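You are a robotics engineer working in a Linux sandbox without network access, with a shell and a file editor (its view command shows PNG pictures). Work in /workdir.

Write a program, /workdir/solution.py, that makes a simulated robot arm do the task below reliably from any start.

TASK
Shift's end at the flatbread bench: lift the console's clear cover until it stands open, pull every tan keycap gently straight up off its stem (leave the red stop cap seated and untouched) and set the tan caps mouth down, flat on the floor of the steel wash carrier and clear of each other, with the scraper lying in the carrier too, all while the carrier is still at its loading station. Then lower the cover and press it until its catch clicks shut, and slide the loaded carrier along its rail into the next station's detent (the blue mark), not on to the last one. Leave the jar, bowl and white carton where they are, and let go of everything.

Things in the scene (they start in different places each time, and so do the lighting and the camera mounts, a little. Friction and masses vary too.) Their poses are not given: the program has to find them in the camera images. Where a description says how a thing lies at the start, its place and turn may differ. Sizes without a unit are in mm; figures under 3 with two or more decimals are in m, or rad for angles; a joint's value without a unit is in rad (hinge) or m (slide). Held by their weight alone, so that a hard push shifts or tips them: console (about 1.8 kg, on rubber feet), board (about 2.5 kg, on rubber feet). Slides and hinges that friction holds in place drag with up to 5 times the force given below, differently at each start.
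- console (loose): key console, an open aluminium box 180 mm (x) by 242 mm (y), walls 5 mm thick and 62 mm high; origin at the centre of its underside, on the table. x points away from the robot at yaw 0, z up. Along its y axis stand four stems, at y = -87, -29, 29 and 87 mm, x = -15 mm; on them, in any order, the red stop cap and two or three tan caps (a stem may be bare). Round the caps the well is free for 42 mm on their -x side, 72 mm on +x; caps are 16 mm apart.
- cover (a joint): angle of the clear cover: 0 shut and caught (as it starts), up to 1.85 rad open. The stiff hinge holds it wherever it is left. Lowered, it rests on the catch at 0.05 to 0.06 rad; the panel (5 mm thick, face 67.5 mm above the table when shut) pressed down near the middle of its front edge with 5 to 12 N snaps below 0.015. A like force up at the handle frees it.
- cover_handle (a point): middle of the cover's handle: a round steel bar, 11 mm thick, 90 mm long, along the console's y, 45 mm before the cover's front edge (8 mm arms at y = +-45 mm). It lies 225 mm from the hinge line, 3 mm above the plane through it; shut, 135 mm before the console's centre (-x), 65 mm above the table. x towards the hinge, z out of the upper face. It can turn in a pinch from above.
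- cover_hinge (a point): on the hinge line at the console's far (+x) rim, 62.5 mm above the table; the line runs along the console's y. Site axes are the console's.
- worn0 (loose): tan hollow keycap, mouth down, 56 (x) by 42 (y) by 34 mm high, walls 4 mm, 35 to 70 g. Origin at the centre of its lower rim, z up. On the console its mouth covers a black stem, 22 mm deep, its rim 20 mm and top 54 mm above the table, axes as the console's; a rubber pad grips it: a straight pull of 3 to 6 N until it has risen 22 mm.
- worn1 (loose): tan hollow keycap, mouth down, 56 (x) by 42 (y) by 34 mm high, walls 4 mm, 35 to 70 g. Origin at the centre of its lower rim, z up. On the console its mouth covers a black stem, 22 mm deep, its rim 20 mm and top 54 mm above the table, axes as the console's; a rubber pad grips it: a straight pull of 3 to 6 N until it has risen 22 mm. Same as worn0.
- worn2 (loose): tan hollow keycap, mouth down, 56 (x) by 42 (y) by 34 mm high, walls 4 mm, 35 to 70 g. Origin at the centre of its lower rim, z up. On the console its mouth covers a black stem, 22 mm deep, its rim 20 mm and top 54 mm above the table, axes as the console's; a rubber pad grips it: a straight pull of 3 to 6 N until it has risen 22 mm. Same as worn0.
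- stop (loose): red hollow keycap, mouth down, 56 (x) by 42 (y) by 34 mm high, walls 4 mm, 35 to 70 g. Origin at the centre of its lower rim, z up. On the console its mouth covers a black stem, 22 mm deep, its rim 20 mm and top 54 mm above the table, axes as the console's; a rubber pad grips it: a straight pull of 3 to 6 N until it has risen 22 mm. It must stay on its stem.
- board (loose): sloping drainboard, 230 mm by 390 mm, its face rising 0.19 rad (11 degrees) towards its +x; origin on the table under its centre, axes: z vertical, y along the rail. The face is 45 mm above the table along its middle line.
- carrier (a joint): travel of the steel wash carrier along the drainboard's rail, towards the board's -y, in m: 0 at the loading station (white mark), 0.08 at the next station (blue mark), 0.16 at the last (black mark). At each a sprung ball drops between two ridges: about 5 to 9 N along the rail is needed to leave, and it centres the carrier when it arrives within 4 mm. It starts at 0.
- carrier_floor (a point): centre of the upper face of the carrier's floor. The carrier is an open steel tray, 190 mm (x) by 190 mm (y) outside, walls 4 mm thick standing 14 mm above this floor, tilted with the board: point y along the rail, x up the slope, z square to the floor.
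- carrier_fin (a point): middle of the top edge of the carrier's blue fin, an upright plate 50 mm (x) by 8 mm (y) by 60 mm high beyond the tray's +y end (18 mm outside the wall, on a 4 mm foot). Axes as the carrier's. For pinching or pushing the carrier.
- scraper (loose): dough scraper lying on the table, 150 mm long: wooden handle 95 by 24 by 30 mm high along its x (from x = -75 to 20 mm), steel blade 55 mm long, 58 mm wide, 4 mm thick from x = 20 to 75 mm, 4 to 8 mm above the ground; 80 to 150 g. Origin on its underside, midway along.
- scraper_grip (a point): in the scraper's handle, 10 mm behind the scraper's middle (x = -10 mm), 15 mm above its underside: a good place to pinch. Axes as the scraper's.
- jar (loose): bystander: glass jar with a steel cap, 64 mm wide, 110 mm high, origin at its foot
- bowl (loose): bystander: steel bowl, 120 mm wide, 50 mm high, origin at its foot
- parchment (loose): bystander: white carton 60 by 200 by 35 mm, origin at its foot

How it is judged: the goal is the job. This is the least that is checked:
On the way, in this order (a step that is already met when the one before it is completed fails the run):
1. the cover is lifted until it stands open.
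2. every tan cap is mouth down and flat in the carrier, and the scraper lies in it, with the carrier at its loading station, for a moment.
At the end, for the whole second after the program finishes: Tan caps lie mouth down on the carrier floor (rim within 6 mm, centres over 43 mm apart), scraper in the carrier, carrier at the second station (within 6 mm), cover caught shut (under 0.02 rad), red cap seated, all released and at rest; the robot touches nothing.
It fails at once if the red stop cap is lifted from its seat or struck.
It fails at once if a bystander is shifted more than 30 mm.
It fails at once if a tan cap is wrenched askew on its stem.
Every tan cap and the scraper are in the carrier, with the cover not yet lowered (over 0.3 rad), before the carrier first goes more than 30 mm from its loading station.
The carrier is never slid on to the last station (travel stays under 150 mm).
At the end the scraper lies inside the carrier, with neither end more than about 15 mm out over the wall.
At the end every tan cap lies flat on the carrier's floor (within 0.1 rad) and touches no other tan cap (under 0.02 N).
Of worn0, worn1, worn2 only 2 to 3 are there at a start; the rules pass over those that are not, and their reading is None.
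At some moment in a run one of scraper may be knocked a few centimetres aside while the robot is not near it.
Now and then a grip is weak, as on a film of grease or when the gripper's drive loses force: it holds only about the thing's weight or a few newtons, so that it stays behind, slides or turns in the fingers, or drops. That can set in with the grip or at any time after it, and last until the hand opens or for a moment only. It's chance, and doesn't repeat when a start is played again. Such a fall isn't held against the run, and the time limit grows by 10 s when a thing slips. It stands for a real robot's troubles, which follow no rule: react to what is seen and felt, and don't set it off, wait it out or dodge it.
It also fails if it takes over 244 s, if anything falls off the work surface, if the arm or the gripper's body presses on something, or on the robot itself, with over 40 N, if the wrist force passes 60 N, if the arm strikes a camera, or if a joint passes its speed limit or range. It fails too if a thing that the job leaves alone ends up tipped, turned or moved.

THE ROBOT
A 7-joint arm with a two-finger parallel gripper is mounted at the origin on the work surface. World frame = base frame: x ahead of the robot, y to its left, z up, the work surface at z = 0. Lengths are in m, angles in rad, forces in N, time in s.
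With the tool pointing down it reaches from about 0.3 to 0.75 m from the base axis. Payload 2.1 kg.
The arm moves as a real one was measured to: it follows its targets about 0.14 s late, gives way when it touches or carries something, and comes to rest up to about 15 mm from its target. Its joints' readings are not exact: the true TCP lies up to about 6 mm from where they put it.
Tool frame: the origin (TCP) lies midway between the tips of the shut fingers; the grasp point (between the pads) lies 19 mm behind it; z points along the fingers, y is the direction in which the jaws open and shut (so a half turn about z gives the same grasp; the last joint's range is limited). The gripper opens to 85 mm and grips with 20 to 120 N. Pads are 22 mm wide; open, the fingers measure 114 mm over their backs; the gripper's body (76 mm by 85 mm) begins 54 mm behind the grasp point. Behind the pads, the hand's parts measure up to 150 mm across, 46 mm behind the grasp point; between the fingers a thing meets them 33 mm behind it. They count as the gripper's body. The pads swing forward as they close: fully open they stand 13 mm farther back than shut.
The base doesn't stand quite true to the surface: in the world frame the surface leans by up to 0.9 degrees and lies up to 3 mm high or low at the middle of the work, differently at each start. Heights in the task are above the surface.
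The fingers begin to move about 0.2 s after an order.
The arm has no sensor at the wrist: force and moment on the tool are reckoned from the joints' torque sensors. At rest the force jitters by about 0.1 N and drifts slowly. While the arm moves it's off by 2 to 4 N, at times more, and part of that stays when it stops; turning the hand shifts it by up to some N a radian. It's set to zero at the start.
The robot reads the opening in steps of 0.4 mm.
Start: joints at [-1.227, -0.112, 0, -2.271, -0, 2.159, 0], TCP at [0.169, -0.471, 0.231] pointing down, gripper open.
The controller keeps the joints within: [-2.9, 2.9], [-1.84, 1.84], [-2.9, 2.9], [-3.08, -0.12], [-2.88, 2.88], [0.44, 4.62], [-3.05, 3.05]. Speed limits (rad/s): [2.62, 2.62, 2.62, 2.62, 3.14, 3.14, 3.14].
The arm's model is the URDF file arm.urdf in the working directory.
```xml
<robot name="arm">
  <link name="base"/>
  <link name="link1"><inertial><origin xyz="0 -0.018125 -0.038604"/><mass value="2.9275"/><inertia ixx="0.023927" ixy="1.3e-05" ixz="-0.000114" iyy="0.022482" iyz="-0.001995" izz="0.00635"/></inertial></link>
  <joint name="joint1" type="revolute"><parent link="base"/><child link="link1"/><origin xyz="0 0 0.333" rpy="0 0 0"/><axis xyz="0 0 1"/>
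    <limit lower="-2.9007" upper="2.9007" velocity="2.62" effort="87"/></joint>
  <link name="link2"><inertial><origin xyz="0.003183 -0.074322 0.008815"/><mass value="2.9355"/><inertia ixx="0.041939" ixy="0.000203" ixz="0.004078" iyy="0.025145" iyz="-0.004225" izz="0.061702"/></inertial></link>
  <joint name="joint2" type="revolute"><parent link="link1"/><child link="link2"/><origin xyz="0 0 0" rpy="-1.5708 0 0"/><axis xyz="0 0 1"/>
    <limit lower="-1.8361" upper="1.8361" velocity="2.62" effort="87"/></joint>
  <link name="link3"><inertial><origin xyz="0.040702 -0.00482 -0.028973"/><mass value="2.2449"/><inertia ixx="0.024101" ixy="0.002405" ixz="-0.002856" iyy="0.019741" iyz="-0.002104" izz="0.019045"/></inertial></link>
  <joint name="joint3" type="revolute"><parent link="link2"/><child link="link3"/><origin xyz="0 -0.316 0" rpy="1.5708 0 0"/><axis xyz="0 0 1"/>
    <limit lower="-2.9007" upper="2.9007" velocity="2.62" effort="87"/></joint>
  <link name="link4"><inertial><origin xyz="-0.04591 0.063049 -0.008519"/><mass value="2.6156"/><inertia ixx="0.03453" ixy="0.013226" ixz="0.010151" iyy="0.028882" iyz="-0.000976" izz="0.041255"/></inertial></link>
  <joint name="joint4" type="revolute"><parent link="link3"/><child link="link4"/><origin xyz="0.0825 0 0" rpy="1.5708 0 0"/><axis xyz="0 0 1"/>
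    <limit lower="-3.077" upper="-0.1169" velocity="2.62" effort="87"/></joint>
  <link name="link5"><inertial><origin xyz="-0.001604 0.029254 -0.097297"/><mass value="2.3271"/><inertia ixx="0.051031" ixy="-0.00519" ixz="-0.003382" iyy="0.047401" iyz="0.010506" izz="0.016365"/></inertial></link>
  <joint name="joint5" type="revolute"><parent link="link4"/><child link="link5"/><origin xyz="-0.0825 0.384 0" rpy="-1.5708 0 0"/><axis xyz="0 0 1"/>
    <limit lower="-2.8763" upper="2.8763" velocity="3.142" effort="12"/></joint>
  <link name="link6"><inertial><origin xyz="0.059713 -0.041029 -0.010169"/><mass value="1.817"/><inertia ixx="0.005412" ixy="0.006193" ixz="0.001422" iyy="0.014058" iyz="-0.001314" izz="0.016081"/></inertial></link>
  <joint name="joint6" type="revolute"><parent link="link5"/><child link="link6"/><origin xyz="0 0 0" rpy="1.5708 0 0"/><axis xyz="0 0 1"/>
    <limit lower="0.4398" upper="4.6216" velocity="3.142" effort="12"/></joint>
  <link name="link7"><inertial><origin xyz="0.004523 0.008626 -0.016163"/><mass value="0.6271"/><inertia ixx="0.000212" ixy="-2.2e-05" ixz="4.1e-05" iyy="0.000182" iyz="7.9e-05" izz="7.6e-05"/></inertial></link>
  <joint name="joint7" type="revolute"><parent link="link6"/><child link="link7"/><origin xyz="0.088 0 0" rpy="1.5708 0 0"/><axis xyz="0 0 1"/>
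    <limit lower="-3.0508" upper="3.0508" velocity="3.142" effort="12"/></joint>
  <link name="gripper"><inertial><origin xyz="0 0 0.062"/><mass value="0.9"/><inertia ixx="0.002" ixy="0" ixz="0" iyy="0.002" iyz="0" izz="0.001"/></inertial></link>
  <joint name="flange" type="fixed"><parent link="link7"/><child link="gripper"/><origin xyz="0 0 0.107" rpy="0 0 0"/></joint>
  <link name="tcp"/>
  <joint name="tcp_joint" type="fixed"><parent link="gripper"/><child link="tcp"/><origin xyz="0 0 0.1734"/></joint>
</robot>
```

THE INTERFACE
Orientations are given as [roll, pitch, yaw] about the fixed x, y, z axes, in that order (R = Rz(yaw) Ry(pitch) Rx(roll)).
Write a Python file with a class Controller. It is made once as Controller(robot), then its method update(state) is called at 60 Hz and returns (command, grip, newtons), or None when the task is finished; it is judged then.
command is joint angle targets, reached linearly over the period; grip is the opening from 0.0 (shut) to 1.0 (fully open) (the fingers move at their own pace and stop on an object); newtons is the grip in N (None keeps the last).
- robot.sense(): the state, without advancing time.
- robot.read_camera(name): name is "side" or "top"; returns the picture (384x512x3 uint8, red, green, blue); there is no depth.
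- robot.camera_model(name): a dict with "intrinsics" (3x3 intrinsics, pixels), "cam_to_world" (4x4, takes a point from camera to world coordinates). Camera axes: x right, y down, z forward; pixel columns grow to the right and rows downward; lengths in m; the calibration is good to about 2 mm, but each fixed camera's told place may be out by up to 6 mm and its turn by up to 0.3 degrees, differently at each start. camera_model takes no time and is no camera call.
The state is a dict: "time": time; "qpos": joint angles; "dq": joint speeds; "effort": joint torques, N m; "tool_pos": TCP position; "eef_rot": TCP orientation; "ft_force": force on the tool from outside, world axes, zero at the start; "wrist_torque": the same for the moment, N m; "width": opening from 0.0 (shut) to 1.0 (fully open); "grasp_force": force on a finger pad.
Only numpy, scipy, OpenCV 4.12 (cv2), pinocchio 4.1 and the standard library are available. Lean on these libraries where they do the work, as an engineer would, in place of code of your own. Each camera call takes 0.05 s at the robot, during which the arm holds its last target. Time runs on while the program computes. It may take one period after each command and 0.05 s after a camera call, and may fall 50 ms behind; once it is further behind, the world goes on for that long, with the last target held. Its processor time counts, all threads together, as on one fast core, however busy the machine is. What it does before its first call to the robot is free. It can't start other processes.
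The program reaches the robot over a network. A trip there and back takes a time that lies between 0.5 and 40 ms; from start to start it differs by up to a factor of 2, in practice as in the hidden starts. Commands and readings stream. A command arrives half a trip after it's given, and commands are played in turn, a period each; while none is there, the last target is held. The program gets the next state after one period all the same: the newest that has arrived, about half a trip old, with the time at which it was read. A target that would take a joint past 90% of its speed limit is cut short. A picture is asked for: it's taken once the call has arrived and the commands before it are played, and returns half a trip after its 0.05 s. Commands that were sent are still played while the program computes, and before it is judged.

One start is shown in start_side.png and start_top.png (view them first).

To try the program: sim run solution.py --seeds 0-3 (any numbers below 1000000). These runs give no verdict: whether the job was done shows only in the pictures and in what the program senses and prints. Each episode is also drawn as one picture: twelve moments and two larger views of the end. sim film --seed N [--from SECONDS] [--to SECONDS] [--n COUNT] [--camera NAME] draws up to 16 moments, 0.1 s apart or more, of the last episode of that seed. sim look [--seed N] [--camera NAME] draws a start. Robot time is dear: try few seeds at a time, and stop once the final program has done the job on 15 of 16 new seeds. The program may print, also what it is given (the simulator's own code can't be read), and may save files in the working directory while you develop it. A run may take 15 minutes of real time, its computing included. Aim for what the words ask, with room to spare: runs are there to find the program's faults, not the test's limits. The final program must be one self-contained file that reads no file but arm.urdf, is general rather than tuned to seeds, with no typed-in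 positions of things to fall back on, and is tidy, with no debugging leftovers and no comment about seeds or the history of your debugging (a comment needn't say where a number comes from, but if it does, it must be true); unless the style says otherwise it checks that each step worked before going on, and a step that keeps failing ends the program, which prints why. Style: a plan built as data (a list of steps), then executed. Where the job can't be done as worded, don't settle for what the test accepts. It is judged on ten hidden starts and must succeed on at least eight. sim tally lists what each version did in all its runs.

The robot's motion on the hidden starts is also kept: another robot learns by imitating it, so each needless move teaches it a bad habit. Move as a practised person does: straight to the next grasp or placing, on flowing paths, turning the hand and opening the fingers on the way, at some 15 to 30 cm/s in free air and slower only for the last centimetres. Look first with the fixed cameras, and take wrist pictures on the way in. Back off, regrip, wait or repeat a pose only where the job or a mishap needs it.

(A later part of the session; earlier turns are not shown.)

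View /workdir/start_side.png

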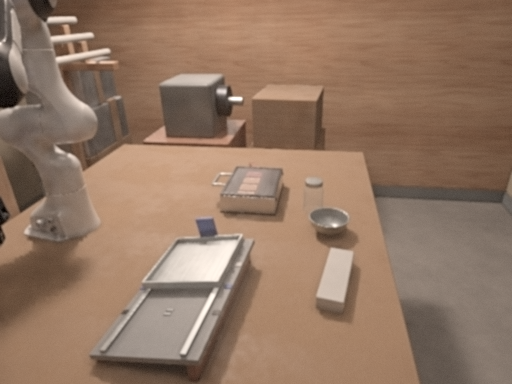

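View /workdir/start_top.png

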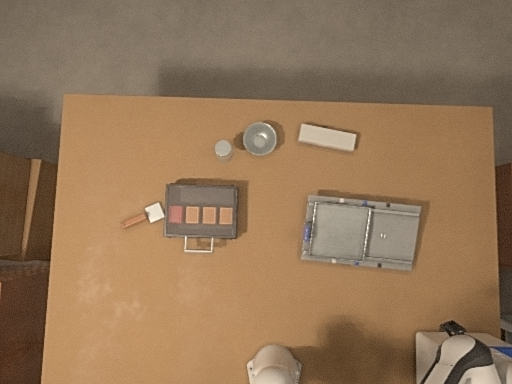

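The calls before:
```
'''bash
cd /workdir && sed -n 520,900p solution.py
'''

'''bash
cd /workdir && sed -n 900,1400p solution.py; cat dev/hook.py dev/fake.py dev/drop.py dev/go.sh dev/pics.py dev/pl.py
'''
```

```text
def wrist_angle(pose):
    return bearing(pose) - coordinates(pose)[5]


# ---------------------------------------------------------------- the arm

class Leg(namedtuple("Leg", "goal speed give feel grip firm loose", defaults=(None, None, None, False, False))):
    """A straight piece of a path.

    give: world directions (rows) along which the hand yields
    feel: stop when something pushes on the hand in this direction
    grip: the opening to order on the way
    firm: stop if the grip goes weak
    loose: stop if the thing being lifted turns out to be held down
    """


def timed_path(start, legs, blend):
    """(coordinates, leg) for each period: the legs at their speeds, with corners and ends smoothed."""
    knots = np.array([coordinates(pose) for pose in [start] + [leg.goal for leg in legs]])
    steps = np.diff(knots, axis=0)
    spans = np.maximum(np.linalg.norm(steps[:, :3], axis=1) / [leg.speed for leg in legs],
                       np.linalg.norm(steps[:, 3:] / (0.65, 0.65, 1.3), axis=1))
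    times = np.r_[0, np.cumsum(spans + 1e-6)]
    t = np.arange(-0.37 * blend, times[-1] + 0.37 * blend + DT, DT)
    window = np.hanning(2 * int(blend / 2 / DT) + 1)
    smooth = convolve1d(np.array([np.interp(t, times, c) for c in knots.T]), window / window.sum(), mode="nearest")
    return [(c, legs[k]) for c, k in zip(smooth.T, np.searchsorted(times[1:-1], t))]


class Arm:
    """Turns tool poses into joint targets.

    The arm acts as a spring and damper about its target, with dry friction in the joints.
    The target is set ahead of the wanted pose by the stretch that supplies the damping, inertia
    and friction torques, plus feedback on the tool's error.
    """
    JOINT_SPRING = np.diag([40.0, 30, 50, 25, 35, 25, 10])
    JOINT_DAMPER = np.diag([5.1, 6.2, 5.5, 5.7, 3.3, 2.4, 1.05])
    FLANGE_SPRING = np.diag([400.0] * 3 + [15.0] * 3)
    FLANGE_DAMPER = np.diag([39.0] * 3 + [2.1] * 3)
    ROTORS = np.diag([0.07, 0.45, 0.3, 0.23, 0.07, 0.07, 0.05])
    FRICTION = np.array([0.72, 1.2, 0.5, 0.72, 0.9, 0.4, 0.3])
    KP, KI, KD = np.repeat([[450.0, 22], [2700, 130], [25, 0.8]], 3, axis=1)
    LOW = np.array([-2.9, -1.84, -2.9, -3.08, -2.88, 0.44, -3.05]) + 0.05
    HIGH = np.array([2.9, 1.84, 2.9, -0.12, 2.88, 4.62, 3.05]) - 0.05
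    WEIGHTS = np.repeat([10.0, 1.0], 3)
    POSTURE = np.array([0, 0, 0.003, 0, 0.005, 0, 0])
    LAG = 3     # periods from a command to the reading that shows it

    def __init__(self):
        self.model = pin.buildModelFromUrdf("arm.urdf")
        self.data = self.model.createData()
        self.tcp, self.flange = self.model.getFrameId("tcp"), self.model.getFrameId("gripper")
        self.q, self.bias = np.zeros(7), np.zeros(7)

    def pose(self, q):
        pin.framesForwardKinematics(self.model, self.data, q)
        return Frame(self.data.oMf[self.tcp].translation, self.data.oMf[self.tcp].rotation.copy())

    def skeleton(self, q):
        """Points along the arm from the elbow to the TCP."""
        tip = self.pose(q).p
        joints = np.array([self.data.oMi[j].translation for j in (4, 6, 7)] + [tip])
        return np.vstack([np.linspace(a, b, 8) for a, b in zip(joints, joints[1:])])

    def jacobian(self, q, frame):
        return pin.computeFrameJacobian(self.model, self.data, q, frame, pin.LOCAL_WORLD_ALIGNED)

    def solve(self, q, goal, rounds=2):
        """Joints for a pose near that of q. A slight pull on joints 3 and 5 keeps singular poses calm."""
        for _ in range(rounds):
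            now, J = self.pose(q), self.WEIGHTS[:, None] * self.jacobian(q, self.tcp)
            error = self.WEIGHTS * np.r_[goal.p - now.p, turn(now.R, goal.R)]
            q = q + np.linalg.solve(J.T @ J + np.diag(self.POSTURE + 1e-3), J.T @ error - self.POSTURE * q)
        return q

    def rest_at(self, goal):
        """Make a pose near the present one the reference, at rest."""
        self.q, self.dq, self.goal = self.solve(self.q, goal, 6), np.zeros(7), goal
        self.past = deque([(self.pose(self.q), self.dq)] * (self.LAG + 1), self.LAG + 1)
        self.yielded = np.zeros(3)

    def target(self, goal, now, speeds, give=None):
        q = self.solve(self.q, goal)
        dq = (q - self.q) / DT
        ddq = np.clip((dq - self.dq) / DT, -6, 6)
        self.q, self.dq, self.goal = q, dq, goal
        self.past.append((self.pose(q), dq))
        due, due_speeds = self.past[0]
        J, Jf = self.jacobian(q, self.tcp), self.jacobian(q, self.flange)
        error = np.r_[due.p + self.yielded - now.p, turn(now.R, due.R)]
        if give is None:
            self.yielded *= 1 - 3 * DT
        else:
            slack = give.T @ give @ error[:3]
            self.yielded -= 5 * DT * slack
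            error[:3] -= slack
        self.bias += DT * J.T @ (self.KI * error) / (1 + np.linalg.norm(J[:3] @ dq) / 0.05)
        torque = ((self.JOINT_DAMPER + Jf.T @ self.FLANGE_DAMPER @ Jf) @ dq
                  + (pin.crba(self.model, self.data, q) + self.ROTORS) @ ddq
                  + self.FRICTION * np.tanh(dq / 0.01) + self.bias
                  + J.T @ (self.KP * error + self.KD * (J @ (due_speeds - speeds))))
        stretch = np.linalg.solve(self.JOINT_SPRING + Jf.T @ self.FLANGE_SPRING @ Jf, torque)
        return np.clip(q + stretch + np.linalg.pinv(J)[:, :3] @ self.yielded, self.LOW, self.HIGH)


class Motions:
    """Moves of arm and fingers, as generators that yield once a period."""

    def __init__(self, robot):
        self.arm = Arm()
        self.robot = robot
        state = robot.sense()
        self.arm.q = state["qpos"].copy()
        self.arm.rest_at(self.arm.pose(self.arm.q))
        self.command, self.opening, self.newtons = state["qpos"].copy(), JAW, 40.0
        self.forces = deque([state["ft_force"]] * 30, 30)
        self.free_bias = self.arm.bias.copy()   # the feedback's share when nothing is touched
        self.held = None                        # opening of the fingers on what they hold
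        self.way_out = []                       # legs that leave the last place and open the next path
        self.read(state)

    def read(self, state):
        self.state, self.now, self.width = state, self.arm.pose(state["qpos"]), state["width"] * JAW
        self.forces.append(state["ft_force"])

    def look(self, camera="top", count=1):
        return View([self.robot.read_camera(camera) for _ in range(count)], self.robot.camera_model(camera))

    def force(self, first=-3, last=None):
        return np.mean(list(self.forces)[first:last], 0)

    def bears(self, unloaded, direction, newtons):
        """Whether the hand is pushed in a direction by a force that lasts, not just by a knock."""
        return ((np.array(self.forces)[-8:] - unloaded) @ direction).min() > newtons

    def steer(self, goal, give=None):
        target = self.arm.target(goal, self.now, self.state["dq"], give)
        self.command = self.command + np.clip(target - self.command, -2.0 * DT, 2.0 * DT)

    def hold(self, periods, give=None):
        for _ in range(periods):
            self.steer(self.arm.goal, give)
            yield

    def relax(self):
        """Stay where the hand is, and stop pushing."""
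        self.arm.rest_at(Frame(self.now.p, self.arm.goal.R))
        self.arm.bias = self.free_bias.copy()

    def brake(self):
        step = (self.arm.past[-1][0].p - self.arm.past[-2][0].p)
        if np.linalg.norm(self.now.p - self.arm.past[0][0].p) < 0.008:
            for share in np.linspace(1, 0, 12)[1:]:
                self.steer(self.arm.goal.shifted(share * step))
                yield
        self.relax()
        yield from self.hold(3)

    def follow(self, legs, blend=0.7, limit=28.0, until=None, closing=False):
        """Leave by the way out and run on along the legs. True if a touch or `until` ended it.

        closing: order the fingers early, so that they begin to shut as the hand arrives.
        """
        legs, self.way_out = self.way_out + legs, []
        at_first = self.force()
        path = timed_path(self.arm.goal, legs, blend)
        for k, (point, leg) in enumerate(path):
            if leg.grip is not None:
                self.opening = leg.grip
            if closing and len(path) - k < FINGER_DELAY / DT:
                self.opening -= FINGER_SPEED * DT
            if leg.speed == FAST:
                self.free_bias = self.arm.bias.copy()
            self.steer(pose_at(point), leg.give)
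            yield
            if self.held:
                self.watch_grip(leg.firm)
            if np.linalg.norm(self.force() - at_first) > limit or (leg.loose and self.force()[2] < at_first[2] - 12):
                self.relax()
                raise Mishap("something is in the way of the hand")
            touch = leg.feel is not None and (self.force() - self.force(-24, -10)) @ leg.feel > 3 + 35 * leg.speed
            if touch or (until and until()):
                self.relax()
                return True
        return False

    def watch_grip(self, firm):
        if self.width > self.held - 0.0015:
            self.last_hold = self.now
            if firm and (self.state["grasp_force"] < 0.4 * self.newtons or self.width > self.held + 0.004):
                if self.state["grasp_force"] > 0.5:
                    raise GripWeak("the grip went weak")
        elif self.width < 0.55 * self.held:
            raise GripLost("it slipped from the fingers")

    def pinch(self, least, most, newtons, fixed=False):
        """Shut the fingers gently on a thing; if it is fixed, the hand centres itself on it."""
        self.newtons, self.free_bias = newtons, self.arm.bias.copy()
        give = self.now.R[:, 1:2].T if fixed else None
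        widths, waited = deque(maxlen=5), 0
        while waited < 45:
            self.opening = self.opening - FINGER_SPEED * DT if self.opening > max(least - 0.004, 0.003) else 0.0
            waited += self.opening == 0
            yield from self.hold(1, give)
            widths.append(self.width)
            if waited and len(widths) == 5 and np.ptp(widths) < 0.0005 and self.state["grasp_force"] > 0.7 * newtons:
                break
        self.relax()
        if not least < self.width < most:
            raise Mishap(f"the fingers shut to {self.width * 1000:.0f} mm")
        self.held, self.last_hold = self.width, self.now

    def release(self, opening):
        enough = min(self.width + 0.012, opening - 0.003)
        self.held, self.opening = None, opening
        for _ in range(90):
            yield from self.hold(1)
            if self.width >= enough:
                return
        raise Mishap("the fingers do not open")

    def winding(self, goal):
        """The turn of the hand that a goal needs, with a penalty for nearing the last joint's limit."""
        return abs(coordinates(goal)[5] - coordinates(self.arm.goal)[5]) + 10 * (abs(wrist_angle(goal)) > 2.6)

    def nearest_turn(self, goal):
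        return min((goal, goal.turned("z", np.pi)), key=self.winding)


# ---------------------------------------------------------------- the job

Step = namedtuple("Step", "name action remedy", defaults=(None,))


class Controller(Motions):
    def __init__(self, robot):
        super().__init__(robot)
        self.offset = np.zeros(3)       # from where the camera puts a point to where the arm feels it
        self.cover_angle = 0.0
        self.scraper = None             # where the scraper was last seen or set down
        self.stood = []                 # the seats and slots where caps are known to stand
        self.fin_home = None            # tool pose on the fin at the loading station
        self.travel = 0.0
        self.job = self.run()

    def update(self, state):
        self.read(state)
        if next(self.job, "done") == "done":
            return None
        return self.command, self.opening / JAW, self.newtons

    def say(self, text):
        print(f"{self.state['time']:6.1f} s  {text}")

    def make_plan(self):
        """The steps. After a mishap a step's remedy, or else its action again, finishes it."""
        count = len(self.tan_stems)
        return [
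            Step("open the cover", partial(self.swing_cover, OPEN)),
            *[Step(f"move the cap on stem {stem} to the carrier", partial(self.move_cap, stem),
                   partial(self.restore_load, n + 1)) for n, stem in enumerate(self.tan_stems)],
            Step("move the scraper to the carrier", self.fetch_scraper, partial(self.restore_load, count, True)),
            Step("check the load", self.check_load, partial(self.restore_load, count, True)),
            Step("lower the cover", partial(self.swing_cover, AJAR)),
            Step("press the cover shut", self.press_cover),
            Step("slide the carrier to the next station", self.slide_carrier),
        ]

    def run(self):
        try:
            self.survey()
            for step in self.make_plan():
                yield from self.execute(step)
            self.say("the job is done")
        except Mishap as mishap:
            self.say(f"stopping: {mishap}")
            if self.way_out:
                yield from self.follow([])

    def execute(self, step):
        self.say(step.name)
        action = step.action
        for _ in range(TRIES):
            try:
                return (yield from action())
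            except Mishap as mishap:
                reason = str(mishap)
                self.say(f"  mishap: {reason}")
            yield from self.break_off()
            action = step.remedy or step.action
        raise Mishap(f"could not {step.name}: {reason}")

    def break_off(self):
        """Come to rest with the hand empty, and choose a way out unless the step has left one."""
        if not self.way_out:
            yield from self.brake()
            yield from self.release(min(max(self.width + 0.02, 0.04), JAW))
            back = self.now.moved(z=-0.05)
            self.way_out = [Leg(back, BRISK), Leg(back.at_height(max(back.p[2], self.cruise)), BRISK)]

    def survey(self):
        view = self.look(count=2)
        self.eye = view.camera.p
        self.first_side = self.look("side")
        board = find_board(view)
        console, red_stem, self.tan_stems = find_console(view, board)
        self.bench = Bench(console, board, red_stem)
        self.scraper = find_scraper(view, self.bench)
        spread = 0.056 if len(self.tan_stems) == 3 else 0.04
        self.slots = [self.bench.tray.moved(CAP_LANE, y) for y in np.linspace(-spread, spread, len(self.tan_stems))]
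        self.stood = [self.bench.seats[stem] for stem in self.tan_stems]
        self.cruise = self.bench.tray(FIN_TOP)[2] + 0.035

    # ---- getting about

    def aim(self, pose):
        """Tool goal for a pose that was worked out from the pictures."""
        return self.nearest_turn(pose.shifted(self.offset))

    def route(self, goal, grip=None, front=-0.005, side=0.175):
        """Legs from the end of the way out to a goal, clear of the base and of the open cover.

        Within `side` of the console's middle the hand keeps before `front` on the console's x.
        """
        start = self.way_out[-1].goal if self.way_out else self.arm.goal
        first, last = coordinates(start), coordinates(goal)
        console, line = self.bench.console, goal.p - start.p
        vias = []
        if self.cover_angle > 0.3:
            a, b = console.local(np.array([start.p, goal.p]))
            crossings = [(u, front) for u in (np.array([-side, side]) - a[1]) / (b[1] - a[1] + 1e-9) if 0 < u < 1]
            ends = [(u, front + 0.03) for u, end in ((0, a), (1, b)) if abs(end[1]) < side and crossings]
            for u, most in crossings + ends:
                x, y, z = a + u * (b - a)
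                if x > most:
                    vias.append((u, console((front, y, z))))
        u = -start.p[:2] @ line[:2] / (line[:2] @ line[:2] + 1e-9)
        nearest = start.p + u * line
        if 0 < u < 1 and np.hypot(*nearest[:2]) < 0.28:
            vias.append((u, np.r_[nearest[:2] * 0.3 / np.hypot(*nearest[:2]), nearest[2]]))
        poses = [Frame(p, pose_at(first + u * (last - first)).R) for u, p in sorted(vias, key=lambda v: v[0])]
        return [Leg(pose, FAST, grip=grip) for pose in poses + [goal]]

    def approach(self, pose, opening, wary_from):
        """Legs to the point `wary_from` short of a tool pose, the last of them along the fingers."""
        back = -pose.R[:, 2]
        over = pose.shifted(back * max((self.cruise - 0.015 - pose.p[2]) / back[2], wary_from + 0.013))
        return self.route(over, opening) + [Leg(pose.moved(z=-wary_from), 0.2)]

    def reach(self, grasp, opening, near_ground=False, wary_from=0.037):
        """Travel to a grasp and come down on it, feeling the last of the way."""
        back = -grasp.R[:, 2]
        legs = self.approach(grasp, opening, wary_from)
        if near_ground:
            legs += [Leg(grasp.moved(z=-0.007), NEAR, feel=back), Leg(grasp, SLOW, feel=back)]
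        else:
            legs += [Leg(grasp, NEAR, feel=back)]
        if (yield from self.follow(legs, closing=True)):
            if grasp.local(self.now.p)[2] < -0.013:
                raise Mishap("the fingers met something on the way down")
            yield from self.follow([Leg(self.now.moved(z=-0.003), SLOW)], blend=0.2)

    def lift(self, hang=0.0):
        """The way out with a loose thing that reaches `hang` below the fingertips."""
        clear = self.now.shifted(0.02 * UP)
        back = -clear.R[:, 2]
        self.way_out = [Leg(clear, NEAR, firm=True, loose=True),
                        Leg(clear.shifted(back * (self.cruise + hang - clear.p[2]) / back[2]), 0.2)]

    def set_down(self, place, up, opening, **keep_clear):
        """Carry the held thing to the tool pose `place`, lower it until it stands, and let go."""
        height = self.way_out[-1].goal.p[2]
        below = place.shifted(-0.02 * up)
        legs = self.route(place.shifted(up * (height - place.p[2])), **keep_clear) + [
            Leg(place.shifted(0.036 * up), BRISK), Leg(place.shifted(0.014 * up), NEAR, feel=up), Leg(below, SLOW, feel=up)]
        yield from self.follow(legs)
        if (self.now.p - place.p) @ up > 0.014:
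            # It hangs low or aslant in the fingers: ease it on down until it bears.
            unloaded, self.newtons = self.force(-24, -10), 25
```

```text
            unloaded, self.newtons = self.force(-24, -10), 25
            yield from self.follow([Leg(below, SLOW)], blend=0.2, until=lambda: self.bears(unloaded, up, 11))
        self.say(f"  set down {(self.now.p - place.p) @ up * 1000:+.0f} mm from the expected height")
        yield from self.release(opening)
        back = self.now.moved(z=-0.035)
        self.way_out = [Leg(back, 0.12), Leg(back.shifted(up * max(self.cruise - 0.01 - back.p[2], 0.01)), FAST)]

    # ---- the cover

    def handle_pose(self, angle, depth):
        """Tool pose with the bar `depth` behind the TCP; the hand leans outward as the cover rises, to spare reach."""
        bar = Frame(self.bench.cover(angle)((-0.225, 0, 0.003)), self.bench.console.R)
        return hand_on(bar.turned("y", -0.2 * angle)).moved(z=depth)

    def angle_held(self, pose, depth):
        """The cover's angle if its bar lies `depth` behind the TCP of a tool pose."""
        x, _, z = self.bench.cover(0).local(pose((0, 0, -depth)) - self.offset)
        return max(np.arctan2(z - 0.003, -x), 0.0)

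    def reach_handle(self, depth, closing=True):
        grasp = self.aim(self.handle_pose(self.cover_angle, depth))
        away = np.linalg.norm(grasp.p - self.now.p)
        if away > 0.06:
            over = grasp.moved(z=-0.055)
            before = over.shifted(self.bench.console.R @ (-0.09 * np.sin(self.cover_angle), 0, 0))
            before = before.at_height(max(before.p[2], self.cruise - 0.01))
            yield from self.follow(self.route(before, 0.04) + [
                Leg(over, FAST), Leg(grasp.moved(z=-0.03), BRISK), Leg(grasp, NEAR)], closing=closing)
        elif away > 0.004:
            self.way_out = []
            in_line = grasp.moved(z=grasp.local(self.now.p)[2])
            yield from self.follow([Leg(in_line, NEAR), Leg(grasp, NEAR)], blend=0.3)
        self.way_out = []
        return grasp

    def swing_cover(self, angle):
        """Pinch the handle and take it round the hinge. Opening rolls the bar towards the fingertips."""
        start = self.cover_angle
        rising = angle > start
        depth = 0.026 if rising else 0.021
        grasp = yield from self.reach_handle(depth)
        yield from self.pinch(0.006, 0.015, 50, fixed=True)
        if start == 0:
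            across = self.bench.console.R[:, 0]
            self.offset = self.offset + across * (across @ (self.now.p - grasp.p))
        elif start > 0.6:
            start = self.angle_held(self.now, depth)
        first = self.handle_pose(start, depth)
        half_turn = ORIGIN.turned("z", np.pi * (first.R[:, 0] @ grasp.R[:, 0] < 0))

        def rolled(a):
            return depth - BAR_RADIUS * max(a - start, 0)

        legs = [Leg((self.handle_pose(a, rolled(a)) * half_turn).shifted(self.now.p - first.p),
                    0.04 if rising and a < 0.1 else BRISK, self.bench.cover(a).R[:, :2].T, firm=True)
                for a in np.linspace(start, angle, 30)[1:]]
        try:
            yield from self.follow(legs, blend=0.5, limit=30)
            yield from self.hold(4, legs[-1].give)
            self.watch_grip(False)
        except Mishap as mishap:
            guess = self.angle_held(self.last_hold, depth)
            lost_at = 0.0 if rising or guess > 1.0 else 0.04
            self.cover_angle = self.angle_held(self.last_hold, lost_at if isinstance(mishap, GripLost) else rolled(guess))
            if self.cover_angle < 0.04:
                self.cover_angle = 0.0
            yield from self.brake()
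            yield from self.release(0.048)
            self.way_out = [Leg(self.now.moved(z=-0.03), BRISK)]
            raise
        self.cover_angle = self.angle_held(self.now, rolled(angle))
        self.relax()
        yield from self.release(0.036)
        over = self.now.moved(z=-0.04 if rising else -0.05)
        self.way_out = [Leg(over, BRISK)]
        if abs(self.cover_angle - angle) > 0.12:
            raise Mishap(f"the cover stands at {self.cover_angle:.2f} rad")
        if rising:
            self.way_out.append(Leg(over.shifted(self.bench.console.R @ (-0.085, 0, 0)), FAST))

    def press_cover(self):
        """Press near the panel's front edge until it bears well over the force that the catch needs."""
        spot = self.aim(hand_on(self.bench.console.moved(-0.076, 0, PANEL_TOP)))
        unloaded = self.force()
        legs = [Leg(spot.at_height(self.way_out[-1].goal.p[2]), BRISK, grip=0.0), Leg(spot.moved(z=-0.022), 0.1),
                Leg(spot.moved(z=0.045), SLOW)]
        borne = yield from self.follow(legs, blend=0.5, limit=40, until=lambda: self.bears(unloaded, UP, PRESS))
        height = self.now.p[2] - spot.p[2]
        self.say(f"  the panel stopped {height * 1000:+.0f} mm from its shut height")
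        self.way_out = [Leg(self.now.at_height(self.cruise), 0.2)]
        if not borne or abs(height) > 0.014:
            raise Mishap("the cover did not come down on the rim")
        self.cover_angle = 0.0

    # ---- loading the carrier

    def move_cap(self, stem, risen=0.0):
        """Pull a cap off its stem, taking a fresh grip if it stays behind, and stand it in a free slot."""
        if self.bench.seats[stem] not in self.stood:
            raise Mishap("the cap has left its stem")
        slot = next(slot for slot in self.slots if slot not in self.stood)
        tool = hand_on(ORIGIN.moved(z=CAP_SIZES["down"][2] - CAP_DEPTH - setback(CAP_SIZES["down"][0])))
        seated = self.aim(self.bench.seats[stem] * tool)
        yield from self.reach(seated.shifted(risen * UP), CAP_OPENING)
        for _ in range(TRIES):
            yield from self.pinch(0.051, 0.06, 35, fixed=True)
            grasp, across = self.now, np.eye(3)[:2]
            self.way_out = [Leg(grasp.shifted(max(0.013 - risen, 0) * UP), 0.04, across, firm=risen < 0.013),
                            Leg(grasp.shifted(0.028 * UP), 0.05, across), Leg(grasp.at_height(self.cruise), 0.2)]
            try:
                yield from self.set_down(self.aim(slot * tool), slot.R[:, 2], CAP_RELEASE)
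                self.stood[self.stood.index(self.bench.seats[stem])] = slot
                return
            except (GripWeak, GripLost) as mishap:
                slid = CAP_DEPTH if isinstance(mishap, GripLost) else 0.0
                risen += max(self.last_hold.p[2] - grasp.p[2] - slid, 0)
                if risen > 0.017:
                    self.stood.remove(self.bench.seats[stem])
                    raise
                self.say(f"  mishap: {mishap}; the cap is still on its stem")
            yield from self.brake()
            yield from self.release(CAP_OPENING)
            yield from self.hold(int(max(CAP_OPENING - self.width, 0) / 0.14 / DT))
            again = Frame((*grasp.p[:2], seated.p[2] + risen), seated.R)
            yield from self.follow([Leg(again, NEAR)], blend=0.4)
        raise Mishap("the cap does not come off its stem")

    def fetch_scraper(self):
        scraper = find_scraper(self.look(), self.bench, self.scraper)
        if scraper is None:
            raise Mishap("the scraper is not to be seen")
        yield from self.move_scraper(scraper, check_caps=True)

    def move_scraper(self, scraper, caps=(), check_caps=False):
        boxes = self.bench.obstacles(self.cover_angle) + [cap.box for cap in caps]
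        options = []
        for along, lean, opening in product((-0.01, -0.025, 0.003), (0, 0.18, -0.18, 0.36, -0.36), (0.05, 0.043)):
            pinch = ORIGIN.moved(along, 0, 0.016)
            tool = hand_on(pinch.turned("x", lean).moved(z=-0.008).turned("z", np.pi / 2)).shifted(abs(lean) * 0.018 * UP)
            cost = 40 * abs(along + 0.01) + 12 * abs(lean) + 60 * (0.05 - opening)
            options.append((cost, pinch, tool, opening))
        _, pinch, tool, opening = self.cheapest(options, lambda o: crowding(scraper * o[2], o[3], boxes))
        grasp = self.aim(scraper * tool)
        yield from self.reach(grasp, opening, True, 0.042 if check_caps else 0.08)
        if check_caps:
            placed, _, _ = self.sort_caps(find_caps(self.look(), self.bench, scraper, len(self.slots), self.stood))
            if len(placed) < len(self.slots):
                raise Mishap("a cap is not in its place")
        # Whatever the lean, the pads square the handle to the hand.
        held = hand_on(pinch.moved(z=-0.008).turned("z", np.pi / 2))
        if (scraper * held).R[:, 0] @ grasp.R[:, 0] < 0:
            held = held.turned("z", np.pi)
        laid = min((self.bench.tray.moved(SCRAPER_LANE).turned("z", yaw) for yaw in (np.pi / 2, -np.pi / 2)),
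                   key=lambda frame: self.winding(frame * held))
        grasp = self.arm.goal
        for _ in range(TRIES):
            yield from self.pinch(0.019, 0.034, 50)
            self.lift()
            try:
                yield from self.set_down((laid * held).shifted(self.offset), laid.R[:, 2], self.width + 0.015,
                                         front=-0.13, side=0.13)
                self.scraper = laid
                return
            except GripWeak as mishap:
                self.say(f"  mishap: {mishap}; the scraper has hardly left the ground")
            self.held = None
            yield from self.brake()
            yield from self.follow([Leg(grasp, NEAR, feel=UP)], blend=0.2)
            yield from self.release(0.04)
        raise Mishap("the scraper cannot be held")

    @staticmethod
    def cheapest(options, penalty):
        """The option with the least cost (its first item) plus penalty."""
        best, least = None, np.inf
        for option in sorted(options, key=lambda o: o[0]):
            if option[0] >= least:
                break
            total = option[0] + penalty(option)
            if total < least:
                best, least = option, total
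        return best

    def take_stock(self, view):
        scraper = find_scraper(view, self.bench, self.scraper)
        return scraper, find_caps(view, self.bench, scraper, len(self.slots), self.stood)

    def sort_caps(self, caps):
        """(slots in which a cap stands well, stems that still bear a cap, caps that have strayed)."""
        def off_line(cap, slot):
            return np.abs(slot.local(cap.corners)[:, 1]).max() - cap.size[1] / 2

        filled, stems, strays = {}, [], []
        for cap in sorted(caps, key=lambda c: min(off_line(c, slot) for slot in self.slots)):
            seats = [i for i in self.tan_stems if square_on(cap, self.bench.seats[i], 0.007, 0.009)]
            slot = min(self.slots, key=partial(off_line, cap))
            in_slot = (square_on(cap, slot.moved(x=-0.012), 0.027, 0.011)
                       and off_line(cap, slot) < (0.013 if slot in self.stood else 0.006))
            apart = all(np.abs(other.frame.local(cap.corners)[:, 1]).min() > other.size[1] / 2 + 0.002
                        for other in filled.values())
            if seats:
                stems += seats
            elif in_slot and apart:
                filled[slot] = cap
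            else:
                strays.append(cap)
        return list(filled), stems, strays

    def scraper_inside(self, scraper):
        return scraper is not None and within(
            self.bench.tray, scraper(SCRAPER_CORNERS), TRAY_INSIDE + 0.009, TRAY_INSIDE + 0.004).all()

    def check_load(self):
        """Look over the carrier from the handle, where the arm is seldom in the way."""
        yield from self.reach_handle(0.021, closing=False)
        view = self.look()
        arm = self.arm.skeleton(self.state["qpos"])
        scraper, caps = self.take_stock(view)
        _, stems, strays = self.sort_caps([cap for cap in caps if not view.hidden(cap.frame.p, arm, 0.12)])
        if stems or strays or not self.scraper_inside(scraper):
            over = self.now.moved(z=-0.055)
            self.way_out = [Leg(over, BRISK), Leg(over.shifted(self.bench.console.R @ (-0.09, 0, 0)), FAST)]
            raise Mishap("the load does not look right")

    # ---- putting things right after a fall

    def restore_load(self, count, with_scraper=False):
        """Look and fetch until `count` caps stand in their slots and none is astray."""
        for _ in range(ERRANDS):
            lookout = hand_on(ORIGIN.moved(0.29, np.clip(self.now.p[1], -0.12, 0.12), 0.22))
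            yield from self.follow(self.route(self.nearest_turn(lookout), CAP_OPENING))
            scraper, caps = self.take_stock(self.look(count=3))
            placed, stems, strays = self.sort_caps(caps)
            self.stood = placed + [self.bench.seats[stem] for stem in stems]
            self.say(f"  seen: {len(placed)} caps in place, {len(stems)} on stems, astray: {[cap.lie for cap in strays]}")
            scraper_due = with_scraper and scraper is not None and not self.scraper_inside(scraper)
            # Stray caps come first, unless the scraper lies among them.
            if scraper_due and (not strays or (within(self.bench.tray, scraper.p, 0.12, 0.12) and not any(
                    within(self.bench.tray.moved(SCRAPER_LANE), cap.corners, 0.035, 0.1).any() for cap in strays))):
                yield from self.move_scraper(scraper, caps)
            elif strays:
                yield from self.fetch_stray(strays, caps, scraper)
            elif len(placed) < count and stems:
                yield from self.move_cap(min(stems), risen=0.008)
            elif len(placed) < count or (with_scraper and scraper is None):
                raise Mishap("part of the load is not to be found")
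            else:
                return
        raise Mishap("the load does not come right")

    def free_slots(self, caps):
        return [slot for slot in self.slots if not any(
            within(slot, np.vstack([cap.corners, cap.frame.p]), 0.055, 0.024).any() for cap in caps)]

    def choose_grasp(self, strays, boxes, caps):
        """(cap, tool pose in its frame, opening, whether along its length) for the best grasp on any of the strays."""
        def penalty(option):
            _, cap, tool, opening, lengthwise = option
            around = boxes + [other.box for other in caps if other is not cap]
            return sum(crowding(cap.frame * tool, gap, around) for gap in (opening, cap.size[0 if lengthwise else 1]))

        options = []
        for cap, quarter, lean, slide, depth, spare in product(
                strays, range(4), (0, 0.35, -0.35), (0, 0.008, -0.008), (0.025, 0.013), (0.02, 0.013)):
            span = cap.size[quarter % 2]
            middle = hand_on(ORIGIN.moved(z=cap.size[2] - depth / 2).turned("z", quarter * np.pi / 2))
            tool = middle.moved(x=slide).turned("y", lean).moved(z=depth / 2 + setback(span))
            wrist = abs(wrist_angle(cap.frame * tool))
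            wanted_lean = 0 if cap.lie == "down" else 0.35      # leaning first makes the tipping a fuller turn
            cost = (8 * (quarter % 2) + 5 * abs(lean - wanted_lean) + 120 * abs(slide) + 200 * (0.025 - depth)
                    + 200 * (0.02 - spare) + 0.5 * wrist + 1000 * (wrist > 2.5))
            options.append((cost, cap, tool, span + spare, quarter % 2 == 0))
        return self.cheapest(options, penalty)[1:]

    def sound(self, cap, tool):
        """Touch a cap's top with shut fingers. Returns the cap as its height shows it, and the arm's error in height."""
        top = (cap.frame * Frame((0, 0, cap.size[2]), tool.R)).shifted(self.offset)
        back, normal = -top.R[:, 2], cap.frame.R[:, 2]
        touched = yield from self.follow(self.approach(top, 0.0, 0.06) + [
            Leg(top.moved(z=-0.025), NEAR, feel=back), Leg(top.moved(z=cap.size[2] + 0.005), 0.035, feel=back)])
        self.way_out = [Leg(self.now.moved(z=-0.04), BRISK)]
        if not touched:
            raise Mishap("there is no cap where one was seen")
        height = cap.frame.local(self.now.p - self.offset)[2] - 0.011 * np.linalg.norm(np.cross(back, normal))

        def surplus(reading):
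            return height - (0.004 if reading.lie == "up" else reading.size[2])

        cap = min(cap.readings or [(0, cap)], key=lambda r: r[0] + min((surplus(r[1]) / 0.005) ** 2, 12))[1]
        error = np.clip(surplus(cap), -0.012, 0.008)
        perched = max(surplus(cap) - error, 0)
        sight = self.eye - cap.frame.p
        self.say(f"  its top is {height * 1000:.0f} mm high: it lies '{cap.lie}'")
        return cap._replace(frame=cap.frame.shifted(sight * perched / sight[2])), error

    def fetch_stray(self, strays, caps, scraper):
        """Pick up the stray cap that is easiest to get at, and bring it one step nearer its slot."""
        boxes = self.bench.obstacles(self.cover_angle)
        if scraper is not None:
            boxes += [box(scraper, -0.075, 0.02, -0.012, 0.012, 0, 0.03), box(scraper, 0.02, 0.075, -0.029, 0.029, 0, 0.008)]
        cap, tool, opening, lengthwise = self.choose_grasp(strays, boxes, caps)
        others, error = [other for other in caps if other is not cap], 0.0
        if cap.lie != "up":
            cap, error = yield from self.sound(cap, tool)
            cap, tool, opening, lengthwise = self.choose_grasp([cap], boxes, others)
        yield from self.reach((cap.frame * tool).shifted(self.offset + error * UP), opening, True, 0.07)
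        yield from self.pinch(0.028, 0.064, 35)
        self.lift(hang=tool.p[2] + 0.005)
        lengthwise = lengthwise and abs(self.width - cap.size[0]) < 0.005
        slots = self.free_slots(others)
        if cap.lie == "down" and lengthwise and slots:
            places = [(slots[0].turned("z", yaw) * tool).shifted(self.offset) for yaw in (0, np.pi)]
            place = min(places, key=lambda p: self.winding(p) + crowding(p, CAP_RELEASE, boxes))
            yield from self.set_down(place, slots[0].R[:, 2], CAP_RELEASE)
            self.stood.append(slots[0])
        else:
            yield from self.set_aside(cap, tool, tip=cap.lie == "up" or (cap.lie != "down" and lengthwise))

    def set_aside(self, cap, tool, tip):
        """Set the held cap on the spare spot: as it lay, or tipped over on to the face that points outward."""
        spot = ORIGIN.turned("z", SPARE_BEARING).moved(x=SPARE_REACH)
        lean = -1.0 if tip else np.arcsin(np.cross(-UP, tool.R[:, 2]) @ tool.R[:, 1])
        place = spot.turned("x", np.pi).turned("y", lean)
        lowest = Cap(place * tool.inverse(), cap.lie).corners[:, 2].min()
        self.say("  tipping the cap over" if tip else "  setting the cap aside")
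        yield from self.set_down(place.shifted(-lowest * UP), UP, min(self.width + 0.022, JAW))

    # ---- the carrier

    def slide_carrier(self):
        tray = self.bench.tray
        rail, across = -tray.R[:, 1], tray.R[:, ::2].T
        if self.fin_home is None:
            grasp = self.aim(hand_on(tray.moved(0, *FIN_TOP[1:]).turned("z", np.pi / 2)).moved(z=0.02))
            yield from self.reach(grasp, 0.035, wary_from=0.03)
        else:
            self.way_out = []
            yield from self.follow([Leg(self.fin_home.shifted(rail * self.travel), NEAR, grip=0.04)], blend=0.4)
        yield from self.pinch(0.004, 0.012, 50, fixed=True)
        self.fin_home = self.fin_home or self.now

        def gone():
            return (self.now.p - self.fin_home.p) @ rail

        onward = np.sign(STATION - gone())
        marks = [(0.01, SLOW), (STATION - 0.012, NEAR)] if onward > 0 else []
        legs = [Leg(self.now.shifted(rail * (mark - gone())), speed, across, firm=True)
                for mark, speed in marks + [(STATION + 0.012 * onward, SLOW)] if (mark - gone()) * onward > 0]
        try:
            yield from self.follow(legs, blend=0.4, limit=35, until=lambda: (STATION - gone()) * onward < 0.004)
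        except Mishap:
            yield from self.brake()
            yield from self.release(max(self.width + 0.01, 0.04))
            self.travel = find_travel(self.look("side"), self.first_side, tray)
            self.way_out = [Leg(self.now.moved(z=-0.06), BRISK)]
            raise
        self.arm.rest_at(self.arm.goal.shifted(rail * (STATION - gone())))
        yield from self.hold(6)
        yield from self.release(0.028)
        felt = gone()
        yield from self.follow([Leg(self.now.moved(z=-0.065), BRISK)], blend=0.5)
        self.travel = find_travel(self.look("side"), self.first_side, tray)
        self.say(f"  travel {felt * 1000:.1f} mm as felt, {self.travel * 1000:.1f} mm as seen")
        if abs(self.travel - STATION) > 0.005:
            raise Mishap("the carrier is not in the detent")

import pickle as _pk, time as _tm
np.set_printoptions(precision=1, suppress=True)
_Base = Controller
class _Robot:
    def __init__(s, r, c): s.r, s.c = r, c
    def sense(s): return s.r.sense()
    def camera_model(s, n): return s.r.camera_model(n)
    def read_camera(s, n):
        im = s.r.read_camera(n); s.c.pics.append(dict(tag=s.c.tag, cam=n, im=im, st=s.r.sense())); return im
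class Controller(_Base):
    def __init__(s, robot):
        s.log, s.pics, s.tag, s.said = [], [], 'look', []
        super().__init__(_Robot(robot, s))
    def note(s, tag):
        s.tag = tag; s.robot.read_camera('top'); s.robot.read_camera('side'); s.tag = 'look'
    def say(s, t): s.said.append((s.state['time'], t)); super().say(t)
    def dump(s):
        n = 'data/run_%d.pkl' % _tm.time_ns()
        fr = {k: (getattr(s, k).p, getattr(s, k).R) for k in ()}
        _pk.dump(dict(log=s.log, pics=s.pics, said=s.said, frames=fr, offset=s.offset, cams={c: s.robot.camera_model(c) for c in ('top', 'side')}), open(n, 'wb')); print(n)
    def update(s, st):
        try: r = super().update(st)
        except Exception:
            s.dump(); raise
        a = s.arm
        s.log.append(dict(st, goal=a.goal.p, err=np.r_[a.past[0][0].p+a.yielded-s.now.p,turn(s.now.R,a.past[0][0].R)], y=a.yielded.copy(), bias=a.bias.copy(), cmd=s.command, op=s.opening))
        if r is None or (np.linalg.norm(st['ft_force'])>45 and not hasattr(s,'_d')): s._d=1; s.dump()
        return r
_C2 = Controller
class Controller(_C2):
    """provokes the handle, fin and scraper recoveries"""
    def make_plan(s):
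        s.rng=np.random.default_rng(int(s.bench.console.p[0]*1e6))
        s.n=0; s.mode=None; s.fake=0; s.done=set(); s.dropy=None
        P=super().make_plan(); s.stood=[]; s.slots=[]
        s.th=s.rng.uniform(.3,1.3,3)
        return [P[0],Step('scraper',s.fetch_scraper,partial(s.restore_load,0,True)),P[-3],P[-2],P[-1]]
    def take_stock(s,view): return find_scraper(view,s.bench,s.scraper),[]
    def execute(s,step):
        s.mode=step.name.split()[0]; return (yield from super().execute(step))
    def handle_pose(s,a,depth):
        if s.mode=='open' and 'open' not in s.done: depth-=0.023
        return super().handle_pose(a,depth)
    def break_off(s):
        s.done.add(s.mode); s.say(f'[cover at {s.cover_angle:.2f}, travel {s.travel:.3f}]'); yield from super().break_off()
    def set_down(s, place, *a, **k):
        if 'drop' not in s.done: s.dropy=s.now.p[1]+(place.p[1]-s.now.p[1])*s.rng.uniform(.5,1)+.03
        s.done.add('drop')
        return (yield from super().set_down(place,*a,**k))
    def update(s,st):
        m=getattr(s,'mode',None)
        if m and s.held and m not in s.done:
            if (m=='lower' and s.angle_held(s.now,.021)<s.th[1]) or (m=='slide' and (s.fin_home.p-s.now.p)[1]>s.th[2]*.05): st=dict(st,grasp_force=5.)
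        r=super().update(st)
        if getattr(s,'dropy',None) is not None and s.held and s.now.p[1]<s.dropy and s.now.p[2]>.09:
            s.dropy=None; s.fake=14; s.w=s.width; s.say(f'[forced drop at {s.now.p*1000}]')
        if r and getattr(s,'fake',0):
            s.fake-=1; return r[0],(s.w+.005)/JAW,r[2]
        return r
_C2 = Controller
class Controller(_C2):
    """lets go of one thing in mid carry, once"""
    WHICH = None
    def make_plan(s):
        s.rng=np.random.default_rng(int(s.bench.console.p[0]*1e6))
        s.which=s.rng.integers(len(s.slots)) if s.WHICH is None else (len(s.slots) if s.WHICH=='scraper' else s.WHICH)
        s.u=s.rng.uniform(0.0,1.0); s.dropy=None; s.n=0; s.fake=0
        return super().make_plan()[:-3]
    def set_down(s, place, *a, **k):
        if s.n==s.which: s.dropy=s.now.p[1]+(place.p[1]-s.now.p[1])*s.u+.05
        s.n+=1
        return (yield from super().set_down(place,*a,**k))
    def update(s,st):
        r=super().update(st)
        if getattr(s,'dropy',None) is not None and s.held and s.now.p[1]<s.dropy and s.now.p[2]>.09:
            s.dropy=None; s.fake=14; s.w=s.width; s.say(f'[forced drop at {s.now.p*1000}]')
        if r and getattr(s,'fake',0):
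            s.fake-=1; return r[0],(s.w+.005)/JAW,r[2]
        return r
#!/bin/bash
cd /workdir; cat solution.py dev/hook.py $2 > dev/try.py; sim run dev/try.py --seeds $1 > /tmp/o.txt 2>&1
python3 - <<'P'
import re,os
t=open('/tmp/o.txt').read()
for blk in re.split(r'(?m)^(?=seed \d+:)',t):
    m=re.match(r'seed (\d+):.*?(data/run_\d+.pkl)',blk,re.S)
    if m: os.rename(m[2],f'data/r{m[1]}.pkl')
print(re.sub(r' *data/run_\d+.pkl\n','',t))
P
import sys;sys.path.insert(0,'.')
from solution import *;import pickle
T=[]
for arg in sys.argv[1:]:
  s,*ts=arg.split(':')
  d=pickle.load(open(f'data/r{s}.pkl','rb'));v=View([d['pics'][0]['im']],d['cams']['top']);b=find_board(v);c,red,st=find_console(v,b);B=Bench(c,b,red)
  P=[p for p in d['pics'] if p['cam']=='top'][2:];last=-9
  for p in P:
    t=p['st']['time']
    if t-last<.5 or (ts and not any(abs(t-float(x))<1.6 for x in ts[0].split(','))): continue
    last=t;v=View([p['im']],d['cams']['top']);f=find_scraper(v,B);sd=v.dbg;caps=find_caps(v,B,f,len(st))
    print(s,'%.1f'%t,[(c.lie,*[int(x) for x in B.tray.local(c.frame.p)[:2]*1e3]) for c in caps],v.dbg,sd, f and (B.tray.local(f.p)[:2]*1e3).round())
    o=np.array([120,140]);im=cv2.resize(p['im'][140:325,120:420,::-1],None,fx=2.2,fy=2.2,interpolation=cv2.INTER_CUBIC)
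    def poly(pts,col):
        for q in v.project(pts): cv2.circle(im,tuple((((q-o+.5)*2.2-.5)*16).astype(int)),24,col,-1,cv2.LINE_AA,4)
    for c in caps: poly(c.corners[[1,3,7,5]],dict(down=(0,255,0),up=(0,0,255),side=(255,0,0),end=(255,255,0))[c.lie])
    if f: poly(f(np.array(SCRAPER_CORNERS)[[0,1,3,2]]+[[0,0,.03],[0,0,.03],[0,0,.008],[0,0,.008]]),(255,0,255))
    cv2.putText(im,f'{s} {t:.1f}',(5,20),0,.7,(255,255,255));T.append(im)
while len(T)%3: T.append(T[0]*0)
cv2.imwrite('/tmp/b.png',np.vstack([np.hstack(T[r:r+3]) for r in range(0,len(T),3)]))
import sys;sys.path.insert(0,'dev')
from plot import *;import pickle
d=pickle.load(open(f'data/r{sys.argv[1]}.pkl','rb'));L=d['log']
if len(sys.argv)>2: L=[l for l in L if float(sys.argv[2])<=l['time']<=float(sys.argv[3])]
g=lambda k:np.array([l[k] for l in L]);t=g('time');p=g('tool_pos')
plot(t,[('pos',p),('speed',np.linalg.norm(np.gradient(p,t,axis=0),axis=1)),('err mm',g('err')[:,:3]*1e3),('yield',g('y')*1e3),('rot err',g('err')[:,3:]),('F',g('ft_force')),('w mm, grasp N',np.c_[g('width')*85,g('op')*1e3,g('grasp_force')])],'/tmp/a.png',H=190)
```

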